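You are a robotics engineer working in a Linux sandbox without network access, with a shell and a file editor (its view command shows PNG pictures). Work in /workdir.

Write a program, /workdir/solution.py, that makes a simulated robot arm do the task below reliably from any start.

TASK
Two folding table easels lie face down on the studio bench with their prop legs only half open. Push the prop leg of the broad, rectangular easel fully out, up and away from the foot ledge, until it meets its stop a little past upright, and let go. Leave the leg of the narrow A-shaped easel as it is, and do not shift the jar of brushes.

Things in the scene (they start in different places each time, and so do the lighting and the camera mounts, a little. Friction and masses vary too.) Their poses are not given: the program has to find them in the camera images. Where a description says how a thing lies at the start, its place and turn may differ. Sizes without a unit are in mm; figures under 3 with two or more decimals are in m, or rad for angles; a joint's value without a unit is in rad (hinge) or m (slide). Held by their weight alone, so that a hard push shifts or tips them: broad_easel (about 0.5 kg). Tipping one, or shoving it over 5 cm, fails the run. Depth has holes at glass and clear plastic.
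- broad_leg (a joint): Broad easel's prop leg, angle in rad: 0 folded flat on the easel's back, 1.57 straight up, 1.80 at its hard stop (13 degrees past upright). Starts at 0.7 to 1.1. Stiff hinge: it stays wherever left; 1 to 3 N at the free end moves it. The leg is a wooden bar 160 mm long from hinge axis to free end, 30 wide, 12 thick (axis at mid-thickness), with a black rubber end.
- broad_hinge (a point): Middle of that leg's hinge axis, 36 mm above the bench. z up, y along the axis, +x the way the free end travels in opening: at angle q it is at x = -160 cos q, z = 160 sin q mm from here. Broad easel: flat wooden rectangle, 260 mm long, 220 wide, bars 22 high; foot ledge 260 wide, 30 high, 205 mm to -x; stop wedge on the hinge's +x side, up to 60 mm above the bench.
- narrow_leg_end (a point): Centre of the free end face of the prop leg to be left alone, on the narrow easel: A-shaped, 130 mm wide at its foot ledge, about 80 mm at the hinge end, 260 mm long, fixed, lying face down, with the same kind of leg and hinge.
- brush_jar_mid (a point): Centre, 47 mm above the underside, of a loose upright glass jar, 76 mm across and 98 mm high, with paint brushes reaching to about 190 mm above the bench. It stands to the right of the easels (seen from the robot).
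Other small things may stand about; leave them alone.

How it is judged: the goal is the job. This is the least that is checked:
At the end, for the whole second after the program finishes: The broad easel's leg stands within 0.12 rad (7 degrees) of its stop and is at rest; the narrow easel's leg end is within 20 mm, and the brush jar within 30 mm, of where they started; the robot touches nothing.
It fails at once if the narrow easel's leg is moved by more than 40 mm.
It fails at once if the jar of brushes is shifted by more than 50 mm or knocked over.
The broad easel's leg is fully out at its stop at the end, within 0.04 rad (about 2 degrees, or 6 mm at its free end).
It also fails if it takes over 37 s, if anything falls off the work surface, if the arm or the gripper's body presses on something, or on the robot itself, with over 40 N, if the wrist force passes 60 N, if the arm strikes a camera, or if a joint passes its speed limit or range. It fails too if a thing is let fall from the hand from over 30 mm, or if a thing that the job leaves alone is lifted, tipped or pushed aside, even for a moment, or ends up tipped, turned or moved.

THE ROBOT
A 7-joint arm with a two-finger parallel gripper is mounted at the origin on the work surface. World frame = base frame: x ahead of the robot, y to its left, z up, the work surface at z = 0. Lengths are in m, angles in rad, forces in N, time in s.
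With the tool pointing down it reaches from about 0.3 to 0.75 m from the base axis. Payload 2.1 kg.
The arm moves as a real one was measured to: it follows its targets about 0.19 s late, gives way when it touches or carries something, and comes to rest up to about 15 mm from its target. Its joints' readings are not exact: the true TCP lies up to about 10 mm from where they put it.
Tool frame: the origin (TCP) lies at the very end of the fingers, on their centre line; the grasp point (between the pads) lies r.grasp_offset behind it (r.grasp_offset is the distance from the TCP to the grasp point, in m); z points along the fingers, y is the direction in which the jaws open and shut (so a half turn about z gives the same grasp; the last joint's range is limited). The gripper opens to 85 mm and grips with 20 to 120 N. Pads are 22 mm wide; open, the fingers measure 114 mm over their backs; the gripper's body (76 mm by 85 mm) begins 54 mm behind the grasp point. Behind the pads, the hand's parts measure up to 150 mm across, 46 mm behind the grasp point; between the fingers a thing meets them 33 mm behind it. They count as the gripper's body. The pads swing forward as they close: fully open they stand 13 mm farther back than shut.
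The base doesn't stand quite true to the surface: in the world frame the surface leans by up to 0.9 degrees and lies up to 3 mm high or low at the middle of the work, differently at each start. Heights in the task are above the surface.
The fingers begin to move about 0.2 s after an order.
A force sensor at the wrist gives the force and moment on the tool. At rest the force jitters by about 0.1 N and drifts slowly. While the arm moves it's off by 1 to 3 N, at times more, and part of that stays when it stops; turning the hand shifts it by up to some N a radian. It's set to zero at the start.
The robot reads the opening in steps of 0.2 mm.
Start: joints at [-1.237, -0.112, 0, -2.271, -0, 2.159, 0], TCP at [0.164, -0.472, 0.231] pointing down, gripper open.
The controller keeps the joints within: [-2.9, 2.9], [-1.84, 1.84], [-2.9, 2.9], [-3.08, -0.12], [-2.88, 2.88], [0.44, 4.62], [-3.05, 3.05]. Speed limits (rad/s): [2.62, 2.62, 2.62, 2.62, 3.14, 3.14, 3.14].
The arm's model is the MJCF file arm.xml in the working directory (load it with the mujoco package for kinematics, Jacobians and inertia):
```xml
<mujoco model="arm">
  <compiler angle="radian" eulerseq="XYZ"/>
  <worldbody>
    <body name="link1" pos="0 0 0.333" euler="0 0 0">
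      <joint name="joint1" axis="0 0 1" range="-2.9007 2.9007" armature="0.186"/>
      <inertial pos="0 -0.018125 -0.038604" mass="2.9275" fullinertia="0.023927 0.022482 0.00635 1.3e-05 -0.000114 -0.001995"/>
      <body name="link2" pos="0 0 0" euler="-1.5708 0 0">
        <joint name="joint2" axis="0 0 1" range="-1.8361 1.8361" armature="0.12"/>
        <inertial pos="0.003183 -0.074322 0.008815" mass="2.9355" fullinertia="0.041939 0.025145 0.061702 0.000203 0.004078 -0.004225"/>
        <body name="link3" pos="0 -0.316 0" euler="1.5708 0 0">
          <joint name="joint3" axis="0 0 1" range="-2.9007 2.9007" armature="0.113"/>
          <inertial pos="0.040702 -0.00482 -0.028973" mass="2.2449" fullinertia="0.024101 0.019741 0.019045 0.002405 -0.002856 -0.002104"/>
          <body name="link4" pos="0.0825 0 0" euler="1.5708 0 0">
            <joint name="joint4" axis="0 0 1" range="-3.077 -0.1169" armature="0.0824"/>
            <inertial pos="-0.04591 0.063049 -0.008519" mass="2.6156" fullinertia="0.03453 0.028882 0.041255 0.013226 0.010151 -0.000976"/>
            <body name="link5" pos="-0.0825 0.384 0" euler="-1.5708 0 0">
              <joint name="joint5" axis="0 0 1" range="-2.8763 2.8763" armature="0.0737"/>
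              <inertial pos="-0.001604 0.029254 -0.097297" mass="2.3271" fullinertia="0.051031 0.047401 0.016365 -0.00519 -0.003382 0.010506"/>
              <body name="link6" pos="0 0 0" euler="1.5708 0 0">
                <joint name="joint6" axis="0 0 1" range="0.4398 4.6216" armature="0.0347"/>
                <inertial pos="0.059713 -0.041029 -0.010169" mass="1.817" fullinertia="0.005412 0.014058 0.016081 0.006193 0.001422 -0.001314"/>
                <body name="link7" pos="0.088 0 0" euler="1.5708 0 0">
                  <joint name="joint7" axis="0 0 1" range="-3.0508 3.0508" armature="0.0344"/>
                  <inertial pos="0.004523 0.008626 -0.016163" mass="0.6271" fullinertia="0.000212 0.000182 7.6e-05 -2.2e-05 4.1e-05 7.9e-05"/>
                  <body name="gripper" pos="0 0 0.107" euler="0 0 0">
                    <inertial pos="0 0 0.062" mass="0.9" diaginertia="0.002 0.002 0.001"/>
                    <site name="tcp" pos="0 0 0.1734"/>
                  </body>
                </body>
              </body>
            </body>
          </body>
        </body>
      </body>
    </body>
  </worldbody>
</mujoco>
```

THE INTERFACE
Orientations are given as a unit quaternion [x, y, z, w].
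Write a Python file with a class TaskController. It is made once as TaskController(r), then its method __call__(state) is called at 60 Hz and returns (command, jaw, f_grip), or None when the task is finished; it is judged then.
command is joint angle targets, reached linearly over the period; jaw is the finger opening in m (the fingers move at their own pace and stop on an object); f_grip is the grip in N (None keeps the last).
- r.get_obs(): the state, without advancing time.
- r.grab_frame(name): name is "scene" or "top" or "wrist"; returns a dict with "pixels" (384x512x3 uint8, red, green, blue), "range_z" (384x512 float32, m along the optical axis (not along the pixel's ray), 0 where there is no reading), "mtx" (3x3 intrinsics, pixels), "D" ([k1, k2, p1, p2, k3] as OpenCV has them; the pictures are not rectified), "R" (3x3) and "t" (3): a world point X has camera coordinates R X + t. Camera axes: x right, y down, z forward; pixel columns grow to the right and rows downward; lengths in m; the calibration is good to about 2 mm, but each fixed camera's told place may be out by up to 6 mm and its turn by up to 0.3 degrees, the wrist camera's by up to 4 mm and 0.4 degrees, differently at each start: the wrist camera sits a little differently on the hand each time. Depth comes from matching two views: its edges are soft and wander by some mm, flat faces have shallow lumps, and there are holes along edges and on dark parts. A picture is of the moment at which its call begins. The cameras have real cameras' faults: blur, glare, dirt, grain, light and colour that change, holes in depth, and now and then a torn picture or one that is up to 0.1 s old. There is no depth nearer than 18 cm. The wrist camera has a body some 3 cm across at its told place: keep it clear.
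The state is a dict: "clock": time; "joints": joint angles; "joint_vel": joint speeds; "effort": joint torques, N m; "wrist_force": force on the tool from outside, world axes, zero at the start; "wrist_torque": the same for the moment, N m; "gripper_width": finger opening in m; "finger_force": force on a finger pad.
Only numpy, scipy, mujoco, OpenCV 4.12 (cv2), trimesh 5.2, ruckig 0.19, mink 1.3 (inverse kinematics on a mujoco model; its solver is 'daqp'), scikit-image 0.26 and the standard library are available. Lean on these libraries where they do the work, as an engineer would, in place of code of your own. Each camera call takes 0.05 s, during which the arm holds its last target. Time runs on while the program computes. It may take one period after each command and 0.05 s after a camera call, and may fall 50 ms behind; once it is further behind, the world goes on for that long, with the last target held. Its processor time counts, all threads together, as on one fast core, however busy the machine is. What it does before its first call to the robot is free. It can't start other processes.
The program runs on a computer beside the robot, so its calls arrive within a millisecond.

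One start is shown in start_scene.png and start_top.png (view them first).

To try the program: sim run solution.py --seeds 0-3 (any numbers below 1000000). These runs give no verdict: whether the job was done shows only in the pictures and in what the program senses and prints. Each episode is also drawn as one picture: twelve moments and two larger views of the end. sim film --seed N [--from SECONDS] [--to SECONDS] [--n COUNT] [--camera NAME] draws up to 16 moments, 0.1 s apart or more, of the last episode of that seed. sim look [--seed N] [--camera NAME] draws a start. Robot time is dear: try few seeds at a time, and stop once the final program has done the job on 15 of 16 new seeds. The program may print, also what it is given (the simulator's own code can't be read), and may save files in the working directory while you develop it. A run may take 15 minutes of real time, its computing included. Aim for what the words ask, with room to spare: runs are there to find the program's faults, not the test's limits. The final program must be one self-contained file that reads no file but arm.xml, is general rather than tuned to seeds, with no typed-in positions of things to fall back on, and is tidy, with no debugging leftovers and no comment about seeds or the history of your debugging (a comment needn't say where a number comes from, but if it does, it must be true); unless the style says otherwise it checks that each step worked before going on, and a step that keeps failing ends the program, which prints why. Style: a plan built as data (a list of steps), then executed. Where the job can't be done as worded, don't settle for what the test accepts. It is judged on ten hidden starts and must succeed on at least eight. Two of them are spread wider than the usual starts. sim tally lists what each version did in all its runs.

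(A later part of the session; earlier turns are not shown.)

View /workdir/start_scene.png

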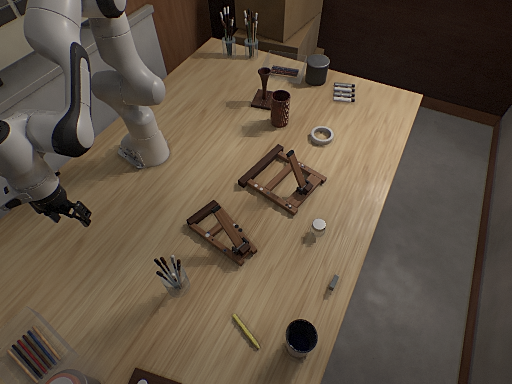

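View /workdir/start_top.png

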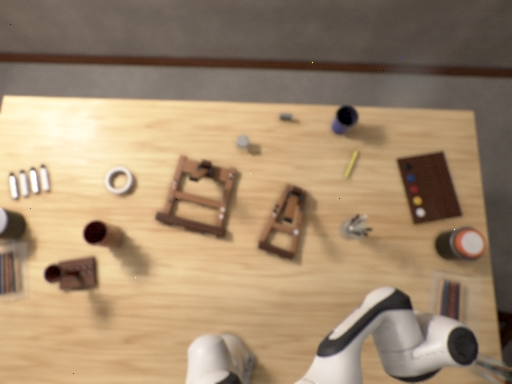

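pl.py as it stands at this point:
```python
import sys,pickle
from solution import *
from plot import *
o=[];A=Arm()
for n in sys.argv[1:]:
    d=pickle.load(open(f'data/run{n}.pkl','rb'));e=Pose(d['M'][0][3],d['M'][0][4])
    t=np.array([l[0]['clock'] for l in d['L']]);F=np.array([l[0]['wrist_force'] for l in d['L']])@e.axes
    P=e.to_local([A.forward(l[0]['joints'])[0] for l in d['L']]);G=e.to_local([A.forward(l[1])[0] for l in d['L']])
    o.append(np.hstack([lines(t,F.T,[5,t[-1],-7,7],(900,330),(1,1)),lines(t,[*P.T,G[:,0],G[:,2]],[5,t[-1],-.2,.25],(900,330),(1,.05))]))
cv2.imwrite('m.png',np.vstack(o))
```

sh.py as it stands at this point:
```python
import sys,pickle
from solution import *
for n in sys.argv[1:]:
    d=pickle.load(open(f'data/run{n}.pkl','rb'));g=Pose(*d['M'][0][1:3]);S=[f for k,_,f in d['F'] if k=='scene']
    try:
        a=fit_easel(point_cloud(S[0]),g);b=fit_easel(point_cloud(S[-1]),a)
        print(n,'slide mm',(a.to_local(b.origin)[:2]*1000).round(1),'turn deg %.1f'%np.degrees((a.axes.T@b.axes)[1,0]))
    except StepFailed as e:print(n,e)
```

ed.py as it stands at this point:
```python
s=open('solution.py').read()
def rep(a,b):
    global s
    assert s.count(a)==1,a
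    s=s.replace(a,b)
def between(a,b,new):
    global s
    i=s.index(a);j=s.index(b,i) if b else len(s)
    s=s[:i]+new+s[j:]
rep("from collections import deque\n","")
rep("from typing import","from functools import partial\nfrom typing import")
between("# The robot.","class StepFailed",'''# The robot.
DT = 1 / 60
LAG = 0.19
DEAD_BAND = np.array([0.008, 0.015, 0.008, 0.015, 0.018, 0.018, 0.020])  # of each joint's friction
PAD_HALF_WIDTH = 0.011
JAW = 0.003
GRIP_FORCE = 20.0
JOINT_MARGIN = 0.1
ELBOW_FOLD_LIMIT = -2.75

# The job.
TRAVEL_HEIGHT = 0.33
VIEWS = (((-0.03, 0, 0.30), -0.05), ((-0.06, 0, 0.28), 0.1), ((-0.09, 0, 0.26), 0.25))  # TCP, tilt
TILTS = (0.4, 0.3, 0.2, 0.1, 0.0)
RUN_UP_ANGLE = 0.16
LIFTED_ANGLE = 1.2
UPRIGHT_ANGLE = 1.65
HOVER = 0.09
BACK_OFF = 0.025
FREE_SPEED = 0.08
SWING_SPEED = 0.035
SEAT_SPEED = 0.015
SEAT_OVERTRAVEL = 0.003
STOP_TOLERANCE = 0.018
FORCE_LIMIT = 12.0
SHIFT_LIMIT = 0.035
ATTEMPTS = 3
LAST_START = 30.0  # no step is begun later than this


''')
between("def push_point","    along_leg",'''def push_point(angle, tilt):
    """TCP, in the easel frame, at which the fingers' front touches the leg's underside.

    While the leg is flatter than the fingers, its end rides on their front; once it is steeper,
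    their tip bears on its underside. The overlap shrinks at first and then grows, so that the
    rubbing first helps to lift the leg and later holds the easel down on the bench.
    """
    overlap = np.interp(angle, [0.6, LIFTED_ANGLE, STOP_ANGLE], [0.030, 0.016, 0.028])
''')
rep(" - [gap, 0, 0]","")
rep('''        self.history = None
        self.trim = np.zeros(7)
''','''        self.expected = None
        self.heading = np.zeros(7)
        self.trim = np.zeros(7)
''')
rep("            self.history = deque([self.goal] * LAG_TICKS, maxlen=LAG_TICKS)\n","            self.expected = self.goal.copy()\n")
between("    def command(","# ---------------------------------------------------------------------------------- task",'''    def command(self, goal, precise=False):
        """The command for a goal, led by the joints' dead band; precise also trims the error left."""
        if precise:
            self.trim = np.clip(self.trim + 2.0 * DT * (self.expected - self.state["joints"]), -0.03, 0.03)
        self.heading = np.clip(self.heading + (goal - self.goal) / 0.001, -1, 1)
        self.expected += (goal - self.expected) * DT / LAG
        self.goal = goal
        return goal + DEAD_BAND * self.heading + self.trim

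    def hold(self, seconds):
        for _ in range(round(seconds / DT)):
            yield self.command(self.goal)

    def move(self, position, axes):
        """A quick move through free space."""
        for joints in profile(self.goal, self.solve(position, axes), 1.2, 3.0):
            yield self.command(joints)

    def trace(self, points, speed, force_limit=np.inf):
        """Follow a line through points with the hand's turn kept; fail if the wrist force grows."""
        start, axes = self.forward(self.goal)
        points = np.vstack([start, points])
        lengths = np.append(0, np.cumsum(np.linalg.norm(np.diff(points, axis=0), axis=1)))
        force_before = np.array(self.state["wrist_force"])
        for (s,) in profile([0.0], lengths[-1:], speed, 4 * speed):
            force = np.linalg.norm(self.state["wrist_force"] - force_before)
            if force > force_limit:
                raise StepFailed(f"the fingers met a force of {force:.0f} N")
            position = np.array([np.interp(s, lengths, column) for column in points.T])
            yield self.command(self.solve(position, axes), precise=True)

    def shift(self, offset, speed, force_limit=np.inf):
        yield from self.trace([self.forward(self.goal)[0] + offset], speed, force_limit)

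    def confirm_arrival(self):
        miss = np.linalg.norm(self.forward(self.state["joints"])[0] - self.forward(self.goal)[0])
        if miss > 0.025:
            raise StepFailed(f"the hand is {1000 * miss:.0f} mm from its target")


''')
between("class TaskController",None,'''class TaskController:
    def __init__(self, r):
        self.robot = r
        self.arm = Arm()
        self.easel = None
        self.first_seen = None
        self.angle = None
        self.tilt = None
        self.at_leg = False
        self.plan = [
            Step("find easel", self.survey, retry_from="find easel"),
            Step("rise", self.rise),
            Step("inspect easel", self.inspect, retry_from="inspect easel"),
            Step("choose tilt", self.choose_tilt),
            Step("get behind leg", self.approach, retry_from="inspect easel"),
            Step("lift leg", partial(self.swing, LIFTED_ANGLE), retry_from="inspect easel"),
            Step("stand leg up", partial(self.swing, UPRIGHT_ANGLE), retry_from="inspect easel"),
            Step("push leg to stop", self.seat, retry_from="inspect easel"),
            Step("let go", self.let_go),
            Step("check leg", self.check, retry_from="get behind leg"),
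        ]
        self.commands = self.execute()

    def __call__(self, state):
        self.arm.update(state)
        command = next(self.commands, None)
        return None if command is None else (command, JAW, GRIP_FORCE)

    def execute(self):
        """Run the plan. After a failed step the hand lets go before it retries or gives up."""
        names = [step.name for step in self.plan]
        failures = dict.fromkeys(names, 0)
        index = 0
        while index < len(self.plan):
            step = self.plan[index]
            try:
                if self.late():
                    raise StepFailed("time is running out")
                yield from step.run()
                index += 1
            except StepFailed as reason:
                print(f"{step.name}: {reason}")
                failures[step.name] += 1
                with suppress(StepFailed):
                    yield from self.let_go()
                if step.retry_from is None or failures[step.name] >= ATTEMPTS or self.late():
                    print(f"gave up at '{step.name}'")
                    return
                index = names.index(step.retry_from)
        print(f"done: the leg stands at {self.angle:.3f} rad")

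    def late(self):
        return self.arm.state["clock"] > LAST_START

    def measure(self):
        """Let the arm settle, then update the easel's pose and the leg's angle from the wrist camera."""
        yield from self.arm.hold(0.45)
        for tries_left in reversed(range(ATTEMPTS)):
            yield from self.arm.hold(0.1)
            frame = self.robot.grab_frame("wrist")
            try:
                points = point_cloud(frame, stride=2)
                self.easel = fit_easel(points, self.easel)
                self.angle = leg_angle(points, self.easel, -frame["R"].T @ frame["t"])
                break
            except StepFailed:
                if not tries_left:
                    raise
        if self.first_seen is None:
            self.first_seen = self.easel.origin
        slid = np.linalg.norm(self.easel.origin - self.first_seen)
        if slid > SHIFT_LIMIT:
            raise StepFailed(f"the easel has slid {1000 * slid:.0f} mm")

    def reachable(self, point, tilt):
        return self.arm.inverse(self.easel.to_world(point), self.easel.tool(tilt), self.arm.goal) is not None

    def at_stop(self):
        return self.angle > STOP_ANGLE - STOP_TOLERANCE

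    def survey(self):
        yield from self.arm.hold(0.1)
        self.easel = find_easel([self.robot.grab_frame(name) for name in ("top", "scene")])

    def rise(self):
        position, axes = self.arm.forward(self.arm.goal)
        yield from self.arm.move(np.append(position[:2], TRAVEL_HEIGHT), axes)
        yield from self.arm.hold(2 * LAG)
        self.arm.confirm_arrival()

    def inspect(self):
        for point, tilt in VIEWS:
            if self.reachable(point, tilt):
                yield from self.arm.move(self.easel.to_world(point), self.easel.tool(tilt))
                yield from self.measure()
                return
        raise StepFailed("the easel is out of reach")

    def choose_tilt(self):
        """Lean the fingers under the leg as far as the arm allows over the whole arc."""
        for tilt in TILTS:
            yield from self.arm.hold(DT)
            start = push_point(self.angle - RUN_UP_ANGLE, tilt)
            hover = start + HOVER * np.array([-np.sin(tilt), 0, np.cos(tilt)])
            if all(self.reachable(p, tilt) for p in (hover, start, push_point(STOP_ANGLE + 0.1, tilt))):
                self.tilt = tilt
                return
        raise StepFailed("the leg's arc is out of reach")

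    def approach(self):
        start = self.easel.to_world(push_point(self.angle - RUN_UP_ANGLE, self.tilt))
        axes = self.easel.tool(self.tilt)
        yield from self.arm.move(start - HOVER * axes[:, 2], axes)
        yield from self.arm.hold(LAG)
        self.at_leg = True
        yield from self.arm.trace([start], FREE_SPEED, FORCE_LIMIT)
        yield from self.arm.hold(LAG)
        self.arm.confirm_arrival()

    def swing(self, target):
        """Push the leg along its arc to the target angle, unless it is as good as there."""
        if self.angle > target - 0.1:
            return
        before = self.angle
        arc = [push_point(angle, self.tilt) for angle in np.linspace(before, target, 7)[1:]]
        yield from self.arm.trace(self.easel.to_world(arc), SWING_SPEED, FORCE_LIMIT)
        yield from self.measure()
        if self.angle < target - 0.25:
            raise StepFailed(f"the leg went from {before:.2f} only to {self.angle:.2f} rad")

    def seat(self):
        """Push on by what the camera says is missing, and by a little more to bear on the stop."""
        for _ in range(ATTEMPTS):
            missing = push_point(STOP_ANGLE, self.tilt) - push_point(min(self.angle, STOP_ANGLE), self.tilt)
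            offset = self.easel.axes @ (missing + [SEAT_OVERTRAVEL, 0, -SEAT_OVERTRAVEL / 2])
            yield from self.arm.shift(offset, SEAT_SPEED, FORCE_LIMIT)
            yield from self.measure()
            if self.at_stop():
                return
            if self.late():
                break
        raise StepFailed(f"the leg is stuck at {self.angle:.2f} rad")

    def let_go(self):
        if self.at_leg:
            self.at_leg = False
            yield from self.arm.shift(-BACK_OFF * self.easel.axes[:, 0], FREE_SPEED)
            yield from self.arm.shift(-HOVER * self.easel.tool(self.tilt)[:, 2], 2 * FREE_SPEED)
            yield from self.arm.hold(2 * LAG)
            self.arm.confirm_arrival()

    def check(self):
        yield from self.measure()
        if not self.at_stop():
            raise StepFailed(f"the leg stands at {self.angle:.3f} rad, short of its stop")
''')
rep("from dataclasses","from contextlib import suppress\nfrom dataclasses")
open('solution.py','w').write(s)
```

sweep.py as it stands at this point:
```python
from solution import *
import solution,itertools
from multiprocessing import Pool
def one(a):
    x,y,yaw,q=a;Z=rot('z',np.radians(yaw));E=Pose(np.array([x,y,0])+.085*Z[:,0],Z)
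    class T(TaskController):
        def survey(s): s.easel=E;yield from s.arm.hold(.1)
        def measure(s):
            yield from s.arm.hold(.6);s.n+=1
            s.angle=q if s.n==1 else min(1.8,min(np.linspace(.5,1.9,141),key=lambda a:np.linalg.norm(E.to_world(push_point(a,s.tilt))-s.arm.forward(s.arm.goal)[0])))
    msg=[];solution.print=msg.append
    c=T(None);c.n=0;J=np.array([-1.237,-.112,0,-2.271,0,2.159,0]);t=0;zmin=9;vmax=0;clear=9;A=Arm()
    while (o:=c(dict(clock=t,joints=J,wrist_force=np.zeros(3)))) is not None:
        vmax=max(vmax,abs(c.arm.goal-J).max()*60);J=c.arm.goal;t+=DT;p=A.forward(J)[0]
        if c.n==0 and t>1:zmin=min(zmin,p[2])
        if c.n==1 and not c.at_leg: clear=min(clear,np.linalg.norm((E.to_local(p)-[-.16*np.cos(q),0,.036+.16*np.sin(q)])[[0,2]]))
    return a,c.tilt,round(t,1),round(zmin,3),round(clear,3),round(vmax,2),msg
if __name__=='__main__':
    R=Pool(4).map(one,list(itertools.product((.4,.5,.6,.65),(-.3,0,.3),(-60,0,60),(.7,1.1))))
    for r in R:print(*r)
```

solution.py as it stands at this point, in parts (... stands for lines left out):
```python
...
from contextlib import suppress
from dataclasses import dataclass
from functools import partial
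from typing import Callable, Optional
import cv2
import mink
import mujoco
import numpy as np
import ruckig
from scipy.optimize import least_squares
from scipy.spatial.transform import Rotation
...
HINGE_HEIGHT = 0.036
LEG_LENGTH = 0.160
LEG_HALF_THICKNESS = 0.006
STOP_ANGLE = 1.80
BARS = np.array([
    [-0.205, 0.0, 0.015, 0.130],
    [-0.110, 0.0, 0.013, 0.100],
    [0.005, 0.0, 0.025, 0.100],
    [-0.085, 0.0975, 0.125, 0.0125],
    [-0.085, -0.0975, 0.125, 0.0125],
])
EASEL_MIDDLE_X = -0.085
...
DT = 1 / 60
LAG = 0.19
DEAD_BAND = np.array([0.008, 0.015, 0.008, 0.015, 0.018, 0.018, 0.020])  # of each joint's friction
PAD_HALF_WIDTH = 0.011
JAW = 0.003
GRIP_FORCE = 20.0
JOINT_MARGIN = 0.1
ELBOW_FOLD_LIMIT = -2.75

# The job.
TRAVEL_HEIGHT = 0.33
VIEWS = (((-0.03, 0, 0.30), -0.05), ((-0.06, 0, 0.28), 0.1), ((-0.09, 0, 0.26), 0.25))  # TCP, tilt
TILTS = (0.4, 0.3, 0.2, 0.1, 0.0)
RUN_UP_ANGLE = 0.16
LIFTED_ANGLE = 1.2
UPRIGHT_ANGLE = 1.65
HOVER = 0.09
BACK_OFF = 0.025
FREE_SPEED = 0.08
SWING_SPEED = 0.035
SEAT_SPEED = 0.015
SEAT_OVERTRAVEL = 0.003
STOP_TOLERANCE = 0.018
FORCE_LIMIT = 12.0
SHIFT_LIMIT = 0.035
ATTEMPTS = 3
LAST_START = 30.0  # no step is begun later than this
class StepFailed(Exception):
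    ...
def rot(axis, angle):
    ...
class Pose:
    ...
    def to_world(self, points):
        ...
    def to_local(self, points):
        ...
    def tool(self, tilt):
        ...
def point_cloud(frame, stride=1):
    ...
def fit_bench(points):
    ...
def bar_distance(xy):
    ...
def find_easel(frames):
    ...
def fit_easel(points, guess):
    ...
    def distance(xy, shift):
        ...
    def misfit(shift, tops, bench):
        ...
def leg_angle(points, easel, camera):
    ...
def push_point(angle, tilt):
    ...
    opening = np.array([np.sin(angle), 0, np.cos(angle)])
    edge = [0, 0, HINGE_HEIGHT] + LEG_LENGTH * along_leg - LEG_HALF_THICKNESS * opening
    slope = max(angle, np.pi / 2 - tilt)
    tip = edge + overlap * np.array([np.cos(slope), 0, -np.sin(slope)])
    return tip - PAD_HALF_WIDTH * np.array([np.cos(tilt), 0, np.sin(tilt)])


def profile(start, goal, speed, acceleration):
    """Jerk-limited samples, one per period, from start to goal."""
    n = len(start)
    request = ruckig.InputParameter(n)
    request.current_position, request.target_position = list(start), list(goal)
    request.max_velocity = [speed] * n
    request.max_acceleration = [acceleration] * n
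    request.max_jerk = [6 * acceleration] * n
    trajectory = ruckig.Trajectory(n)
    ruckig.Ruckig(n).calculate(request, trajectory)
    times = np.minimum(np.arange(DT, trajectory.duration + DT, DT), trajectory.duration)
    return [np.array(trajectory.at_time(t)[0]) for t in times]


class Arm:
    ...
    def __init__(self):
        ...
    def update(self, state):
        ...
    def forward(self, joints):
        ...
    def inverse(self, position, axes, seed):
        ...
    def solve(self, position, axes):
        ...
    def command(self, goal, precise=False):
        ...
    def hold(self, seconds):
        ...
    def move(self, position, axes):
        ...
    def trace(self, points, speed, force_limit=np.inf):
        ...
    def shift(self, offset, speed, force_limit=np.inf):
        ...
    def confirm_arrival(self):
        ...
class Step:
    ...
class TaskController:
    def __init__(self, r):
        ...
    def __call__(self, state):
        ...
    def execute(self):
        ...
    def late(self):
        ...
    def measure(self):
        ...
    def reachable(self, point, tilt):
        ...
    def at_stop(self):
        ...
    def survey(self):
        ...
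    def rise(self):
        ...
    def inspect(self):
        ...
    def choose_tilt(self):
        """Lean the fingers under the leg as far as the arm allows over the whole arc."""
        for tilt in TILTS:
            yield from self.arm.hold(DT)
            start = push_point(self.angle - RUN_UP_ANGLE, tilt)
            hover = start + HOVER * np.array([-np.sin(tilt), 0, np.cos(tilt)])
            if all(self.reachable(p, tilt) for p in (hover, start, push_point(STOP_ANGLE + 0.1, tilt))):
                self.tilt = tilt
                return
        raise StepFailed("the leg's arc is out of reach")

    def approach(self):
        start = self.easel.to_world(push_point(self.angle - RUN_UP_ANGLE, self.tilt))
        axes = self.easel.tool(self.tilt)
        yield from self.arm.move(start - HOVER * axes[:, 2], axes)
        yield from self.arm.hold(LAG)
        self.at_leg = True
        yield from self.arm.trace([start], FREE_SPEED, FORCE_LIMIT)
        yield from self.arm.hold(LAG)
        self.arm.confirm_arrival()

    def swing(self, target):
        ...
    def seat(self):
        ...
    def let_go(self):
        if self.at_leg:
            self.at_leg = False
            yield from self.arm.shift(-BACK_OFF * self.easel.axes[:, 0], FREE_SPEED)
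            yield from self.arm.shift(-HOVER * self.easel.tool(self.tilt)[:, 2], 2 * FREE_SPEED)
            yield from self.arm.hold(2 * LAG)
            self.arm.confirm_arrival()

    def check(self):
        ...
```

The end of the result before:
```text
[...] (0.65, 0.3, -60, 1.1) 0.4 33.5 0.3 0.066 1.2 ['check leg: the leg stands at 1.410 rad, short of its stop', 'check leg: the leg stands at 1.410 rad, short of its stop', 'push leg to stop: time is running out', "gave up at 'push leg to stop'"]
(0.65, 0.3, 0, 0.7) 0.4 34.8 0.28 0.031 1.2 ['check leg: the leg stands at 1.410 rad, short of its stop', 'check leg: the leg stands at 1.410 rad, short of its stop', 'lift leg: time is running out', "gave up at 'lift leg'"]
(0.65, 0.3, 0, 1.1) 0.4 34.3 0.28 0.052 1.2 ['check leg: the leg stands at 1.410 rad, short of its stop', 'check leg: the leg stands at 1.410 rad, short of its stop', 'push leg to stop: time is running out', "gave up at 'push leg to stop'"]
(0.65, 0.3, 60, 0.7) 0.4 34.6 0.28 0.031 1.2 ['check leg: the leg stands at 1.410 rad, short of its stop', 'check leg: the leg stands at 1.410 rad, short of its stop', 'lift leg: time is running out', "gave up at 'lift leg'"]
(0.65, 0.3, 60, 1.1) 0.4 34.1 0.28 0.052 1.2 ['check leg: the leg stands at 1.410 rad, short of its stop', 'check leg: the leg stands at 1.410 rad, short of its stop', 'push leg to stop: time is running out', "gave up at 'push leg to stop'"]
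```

```bash
cd /workdir; cat > ed2.py <<'E'
exec(open('ed.py').read().split('rep("from collections')[0])
rep("HOVER = 0.09\n","HOVER_HEIGHT = 0.26\nSLIDE_IN = 0.06\nSLIDE_OUT = 0.09\n")
rep("ELBOW_FOLD_LIMIT = -2.75","ELBOW_FOLD_LIMIT = -2.85")
rep("def profile(",'''def way_in(angle, tilt):
    """TCP waypoints, in the easel frame, from above the leg down to a run-up behind its end."""
    start = push_point(angle - RUN_UP_ANGLE, tilt)
    slant = start + SLIDE_IN * np.array([-np.sin(tilt), 0, np.cos(tilt)])
    return [np.array([slant[0], 0, HOVER_HEIGHT]), slant, start]


def profile(''')
between("            start = push_point(self.angle - RUN","                self.tilt = tilt",'''            points = [*way_in(self.angle, tilt), push_point(STOP_ANGLE + 0.1, tilt)]
            if all(self.reachable(point, tilt) for point in points):
''')
between("        start = self.easel.to_world(push_point","        yield from self.arm.hold(LAG)",'''        hover, *descent = self.easel.to_world(way_in(self.angle, self.tilt))
        yield from self.arm.move(hover, self.easel.tool(self.tilt))
''')
rep("self.arm.trace([start], FREE","self.arm.trace(descent, FREE")
rep("-HOVER * self","-SLIDE_OUT * self")
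rep("FREE_SPEED = 0.08","FREE_SPEED = 0.09")
open('solution.py','w').write(s)
E
python3 ed2.py; sed -i 's/s.angle=q if s.n==1 else min(1.8,\(.*\))$/s.angle=q if s.n==1 else max(s.angle,min(1.8,\1))/; s/    for r in R:print(\*r)/    print(max(r[2] for r in R),min(r[3] for r in R),min(r[4] for r in R));[print(*r) for r in R if r[1]!=.4 or len(r[-1])>1]/' sweep.py; OMP_NUM_THREADS=1 python3 sweep.py
cat solution.py devtail.py > dev.py; sim run dev.py --seeds 3-6; python3 pl.py 3 4 5 6; python3 sh.py 3 4 5 6
```

View /workdir/m.png

```text
20.5 0.28 0.069
(0.4, -0.3, -60, 0.7) 0.3 19.3 0.3 0.118 1.2 ['done: the leg stands at 1.800 rad']
(0.4, 0, 0, 0.7) None 3.5 0.3 0.186 1.2 ["choose tilt: the leg's arc is out of reach", "gave up at 'choose tilt'"]
(0.4, 0, 0, 1.1) 0.0 16.1 0.3 0.089 1.2 ['done: the leg stands at 1.800 rad']
(0.4, 0.3, 60, 0.7) 0.3 20.4 0.3 0.118 1.2 ['done: the leg stands at 1.800 rad']
(0.5, 0, 0, 0.7) 0.2 19.9 0.3 0.12 1.2 ['done: the leg stands at 1.800 rad']
seed 3: ran (21.16 s, 0.28 s of it while the program computed)
  peaks (forces smoothed over 0.04 s; joint_speed as a share of its limit): {'wrist_N': 3.64, 'joint_speed': 0.47}
  printed:
    t 3.4 q 0.739 hinge [ 0.6502 -0.3038  0.0087] yaw 0.109 tilt None tcp mm [-34.3  12.3 284.9]
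    t 11.6 q 1.203 hinge [ 0.6465 -0.2976  0.0079] yaw 0.115 tilt 0.4 tcp mm [-65.5  -4.5 160.6]
    t 14.4 q 1.636 hinge [ 0.6472 -0.2984  0.0082] yaw 0.113 tilt 0.4 tcp mm [ -4.1   1.4 165.3]
    t 17.1 q 1.795 hinge [ 0.6476 -0.2983  0.0081] yaw 0.115 tilt 0.4 tcp mm [ 17.2   0.4 160.4]
    t 19.7 q 1.795 hinge [ 0.6472 -0.3009  0.0087] yaw 0.113 tilt 0.4 tcp mm [-51.7   8.8 243.5]
    done: the leg stands at 1.795 rad
    log 5
seed 4: ran (20.53 s, 0.23 s of it while the program computed)
  peaks (forces smoothed over 0.04 s; joint_speed as a share of its limit): {'wrist_N': 3.27, 'joint_speed': 0.47}
  printed:
    t 4.0 q 0.911 hinge [0.6609 0.2232 0.0066] yaw 0.126 tilt None tcp mm [-47.4   7.5 287.1]
    t 11.1 q 1.213 hinge [0.6549 0.2331 0.0079] yaw 0.140 tilt 0.4 tcp mm [-63.7  -8.9 160.2]
    t 13.9 q 1.657 hinge [0.6555 0.2306 0.007 ] yaw 0.139 tilt 0.4 tcp mm [ -3.5   2.1 166.7]
    t 16.4 q 1.796 hinge [0.6564 0.2297 0.0067] yaw 0.138 tilt 0.4 tcp mm [ 14.8   3.2 162.1]
    t 19.1 q 1.796 hinge [0.6588 0.23   0.0087] yaw 0.136 tilt 0.4 tcp mm [-5.860e+01 -1.000e-01  2.436e+02]
    done: the leg stands at 1.796 rad
    log 4
seed 5: ran (18.87 s, 0.06 s of it while the program computed)
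  peaks (forces smoothed over 0.04 s; joint_speed as a share of its limit): {'wrist_N': 3.13, 'joint_speed': 0.47}
  printed:
    t 3.4 q 1.095 hinge [ 0.6712 -0.1354  0.0042] yaw -0.319 tilt None tcp mm [-43.8  13.4 289.2]
    t 9.3 q 1.193 hinge [ 0.6708 -0.1244  0.005 ] yaw -0.309 tilt 0.4 tcp mm [-66.2  -8.5 163.3]
    t 12.1 q 1.641 hinge [ 0.6705 -0.1267  0.004 ] yaw -0.313 tilt 0.4 tcp mm [ -3.5   1.  166.8]
    t 14.8 q 1.795 hinge [ 0.6707 -0.1274  0.0036] yaw -0.310 tilt 0.4 tcp mm [ 16.8   3.3 161.5]
    t 17.4 q 1.794 hinge [ 0.6728 -0.1288  0.0053] yaw -0.314 tilt 0.4 tcp mm [-56.7  -1.1 242.7]
    done: the leg stands at 1.794 rad
    log 3
seed 6: ran (21.4 s, 0.18 s of it while the program computed)
  peaks (forces smoothed over 0.04 s; joint_speed as a share of its limit): {'wrist_N': 3.48, 'joint_speed': 0.47}
  printed:
    t 4.0 q 0.745 hinge [0.6078 0.1716 0.0139] yaw -0.170 tilt None tcp mm [-51.7   4.6 280.3]
    t 11.9 q 1.245 hinge [0.5992 0.1826 0.0144] yaw -0.157 tilt 0.4 tcp mm [-58.6  -8.5 159.1]
    t 14.6 q 1.637 hinge [0.5993 0.1802 0.0136] yaw -0.158 tilt 0.4 tcp mm [ -4.1   1.5 166.3]
    t 17.3 q 1.793 hinge [0.6    0.1793 0.0131] yaw -0.159 tilt 0.4 tcp mm [ 17.8   4.3 162.3]
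    t 19.9 q 1.796 hinge [0.6024 0.1787 0.0155] yaw -0.161 tilt 0.4 tcp mm [-54.3  -2.  243.8]
    done: the leg stands at 1.796 rad
    log 6
seed 3 drawn, picture: /workdir/pics/film_13_3.png
seed 4 drawn, picture: /workdir/pics/film_13_4.png
seed 5 drawn, picture: /workdir/pics/film_13_5.png
seed 6 drawn, picture: /workdir/pics/film_13_6.png
4 run
3 slide mm [1.2 0.4] turn deg 0.3
4 slide mm [1.6 1.1] turn deg 0.4
5 slide mm [ 0.2 -0.1] turn deg 0.2
6 slide mm [ 0.1 -1. ] turn deg -0.1
```

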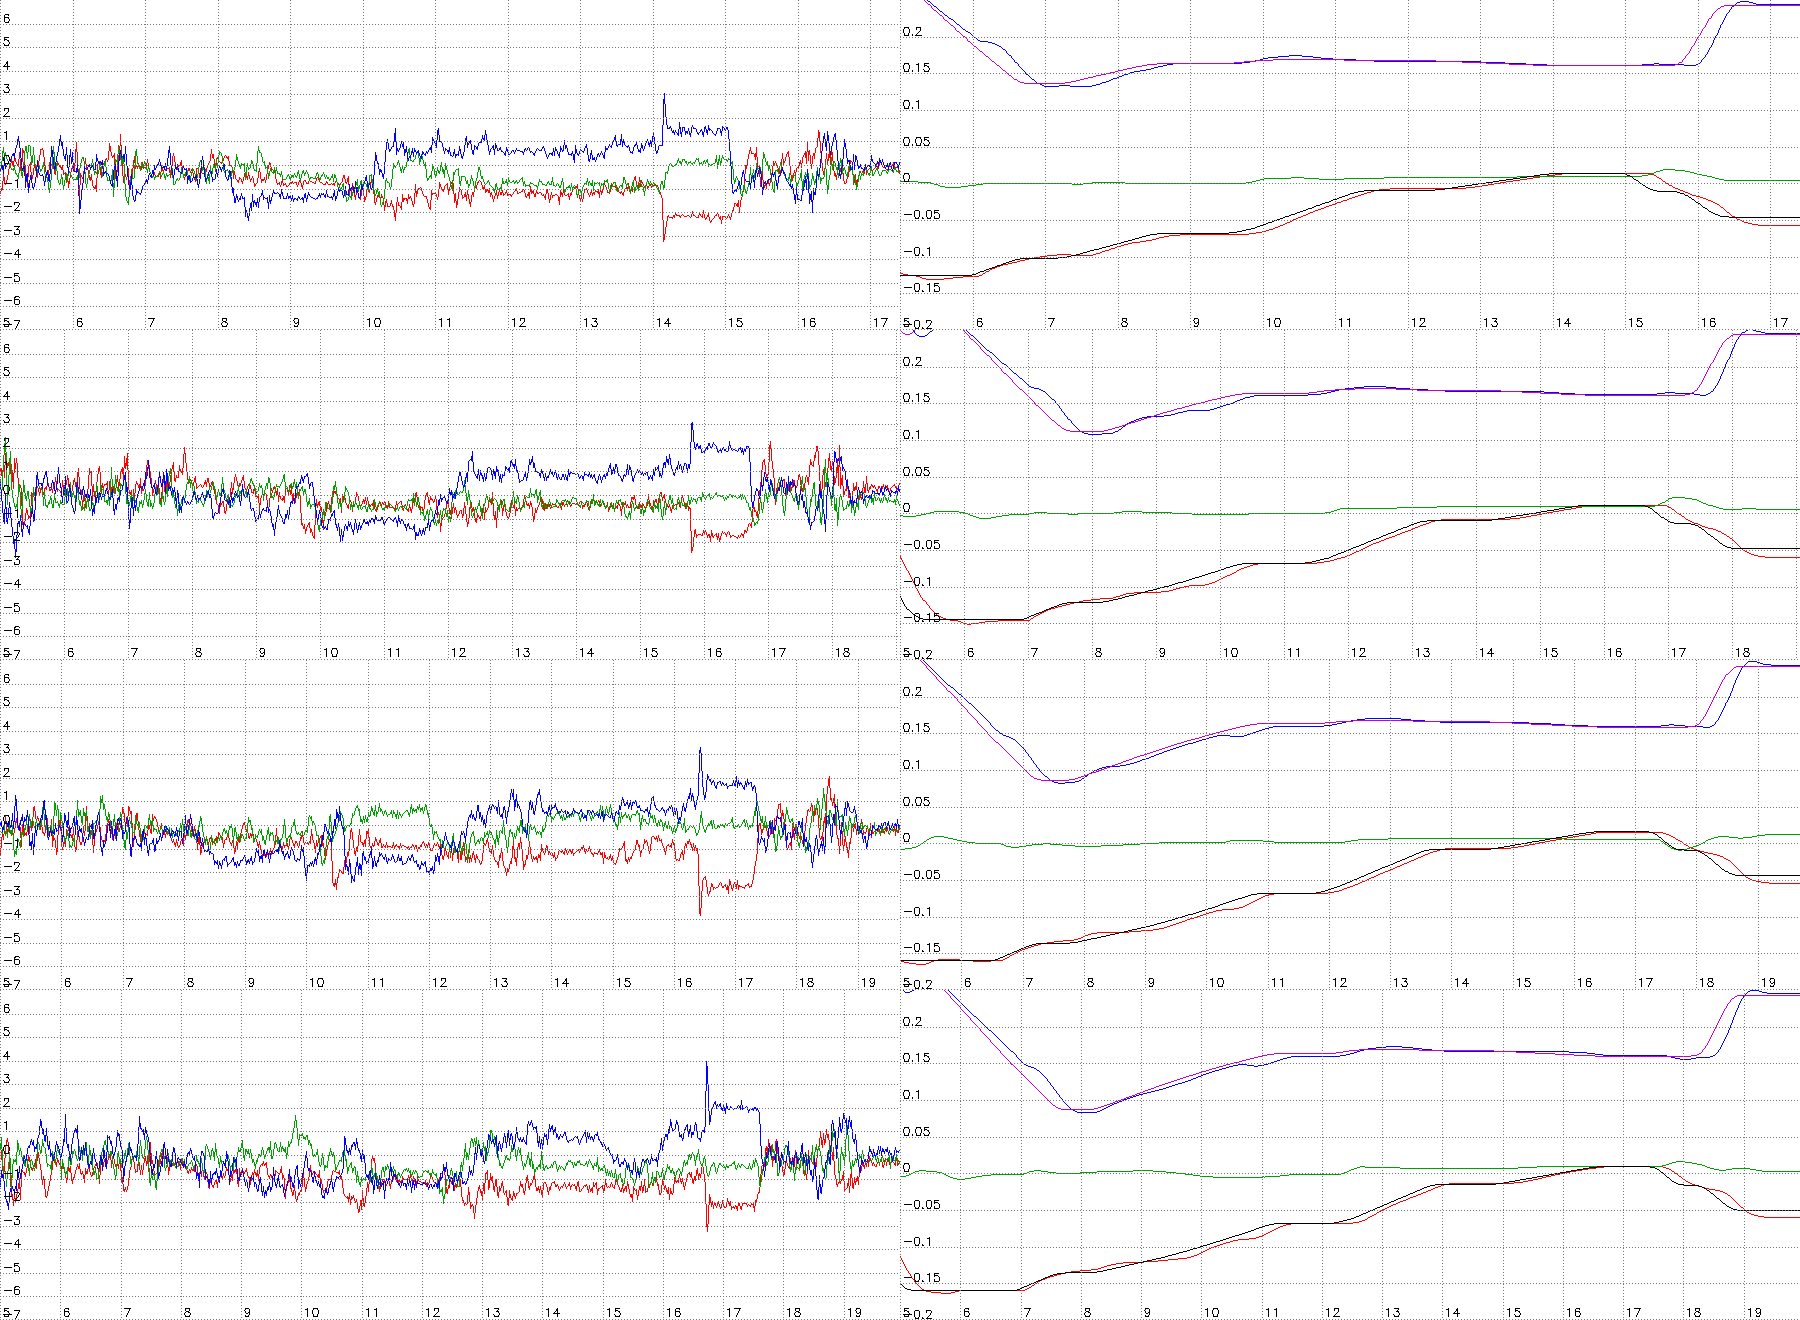

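```bash
cd /workdir; cat > wv.py <<'E'
import sys,pickle,cv2,numpy as np
o=[]
for n in sys.argv[1:]:
    d=pickle.load(open(f'data/run{n}.pkl','rb'));W=[d['F'][m[6]][2]['pixels'][:320,60:420,::-1] for m in d['M']]
    o.append(np.hstack([((w/255.)**.6*255).astype('u1') for w in (W+W)[:5]]))
cv2.imwrite('m.png',np.vstack(o))
E
python3 wv.py 3 4 5 6
```

View /workdir/m.png

View /workdir/pics/film_13_5.png

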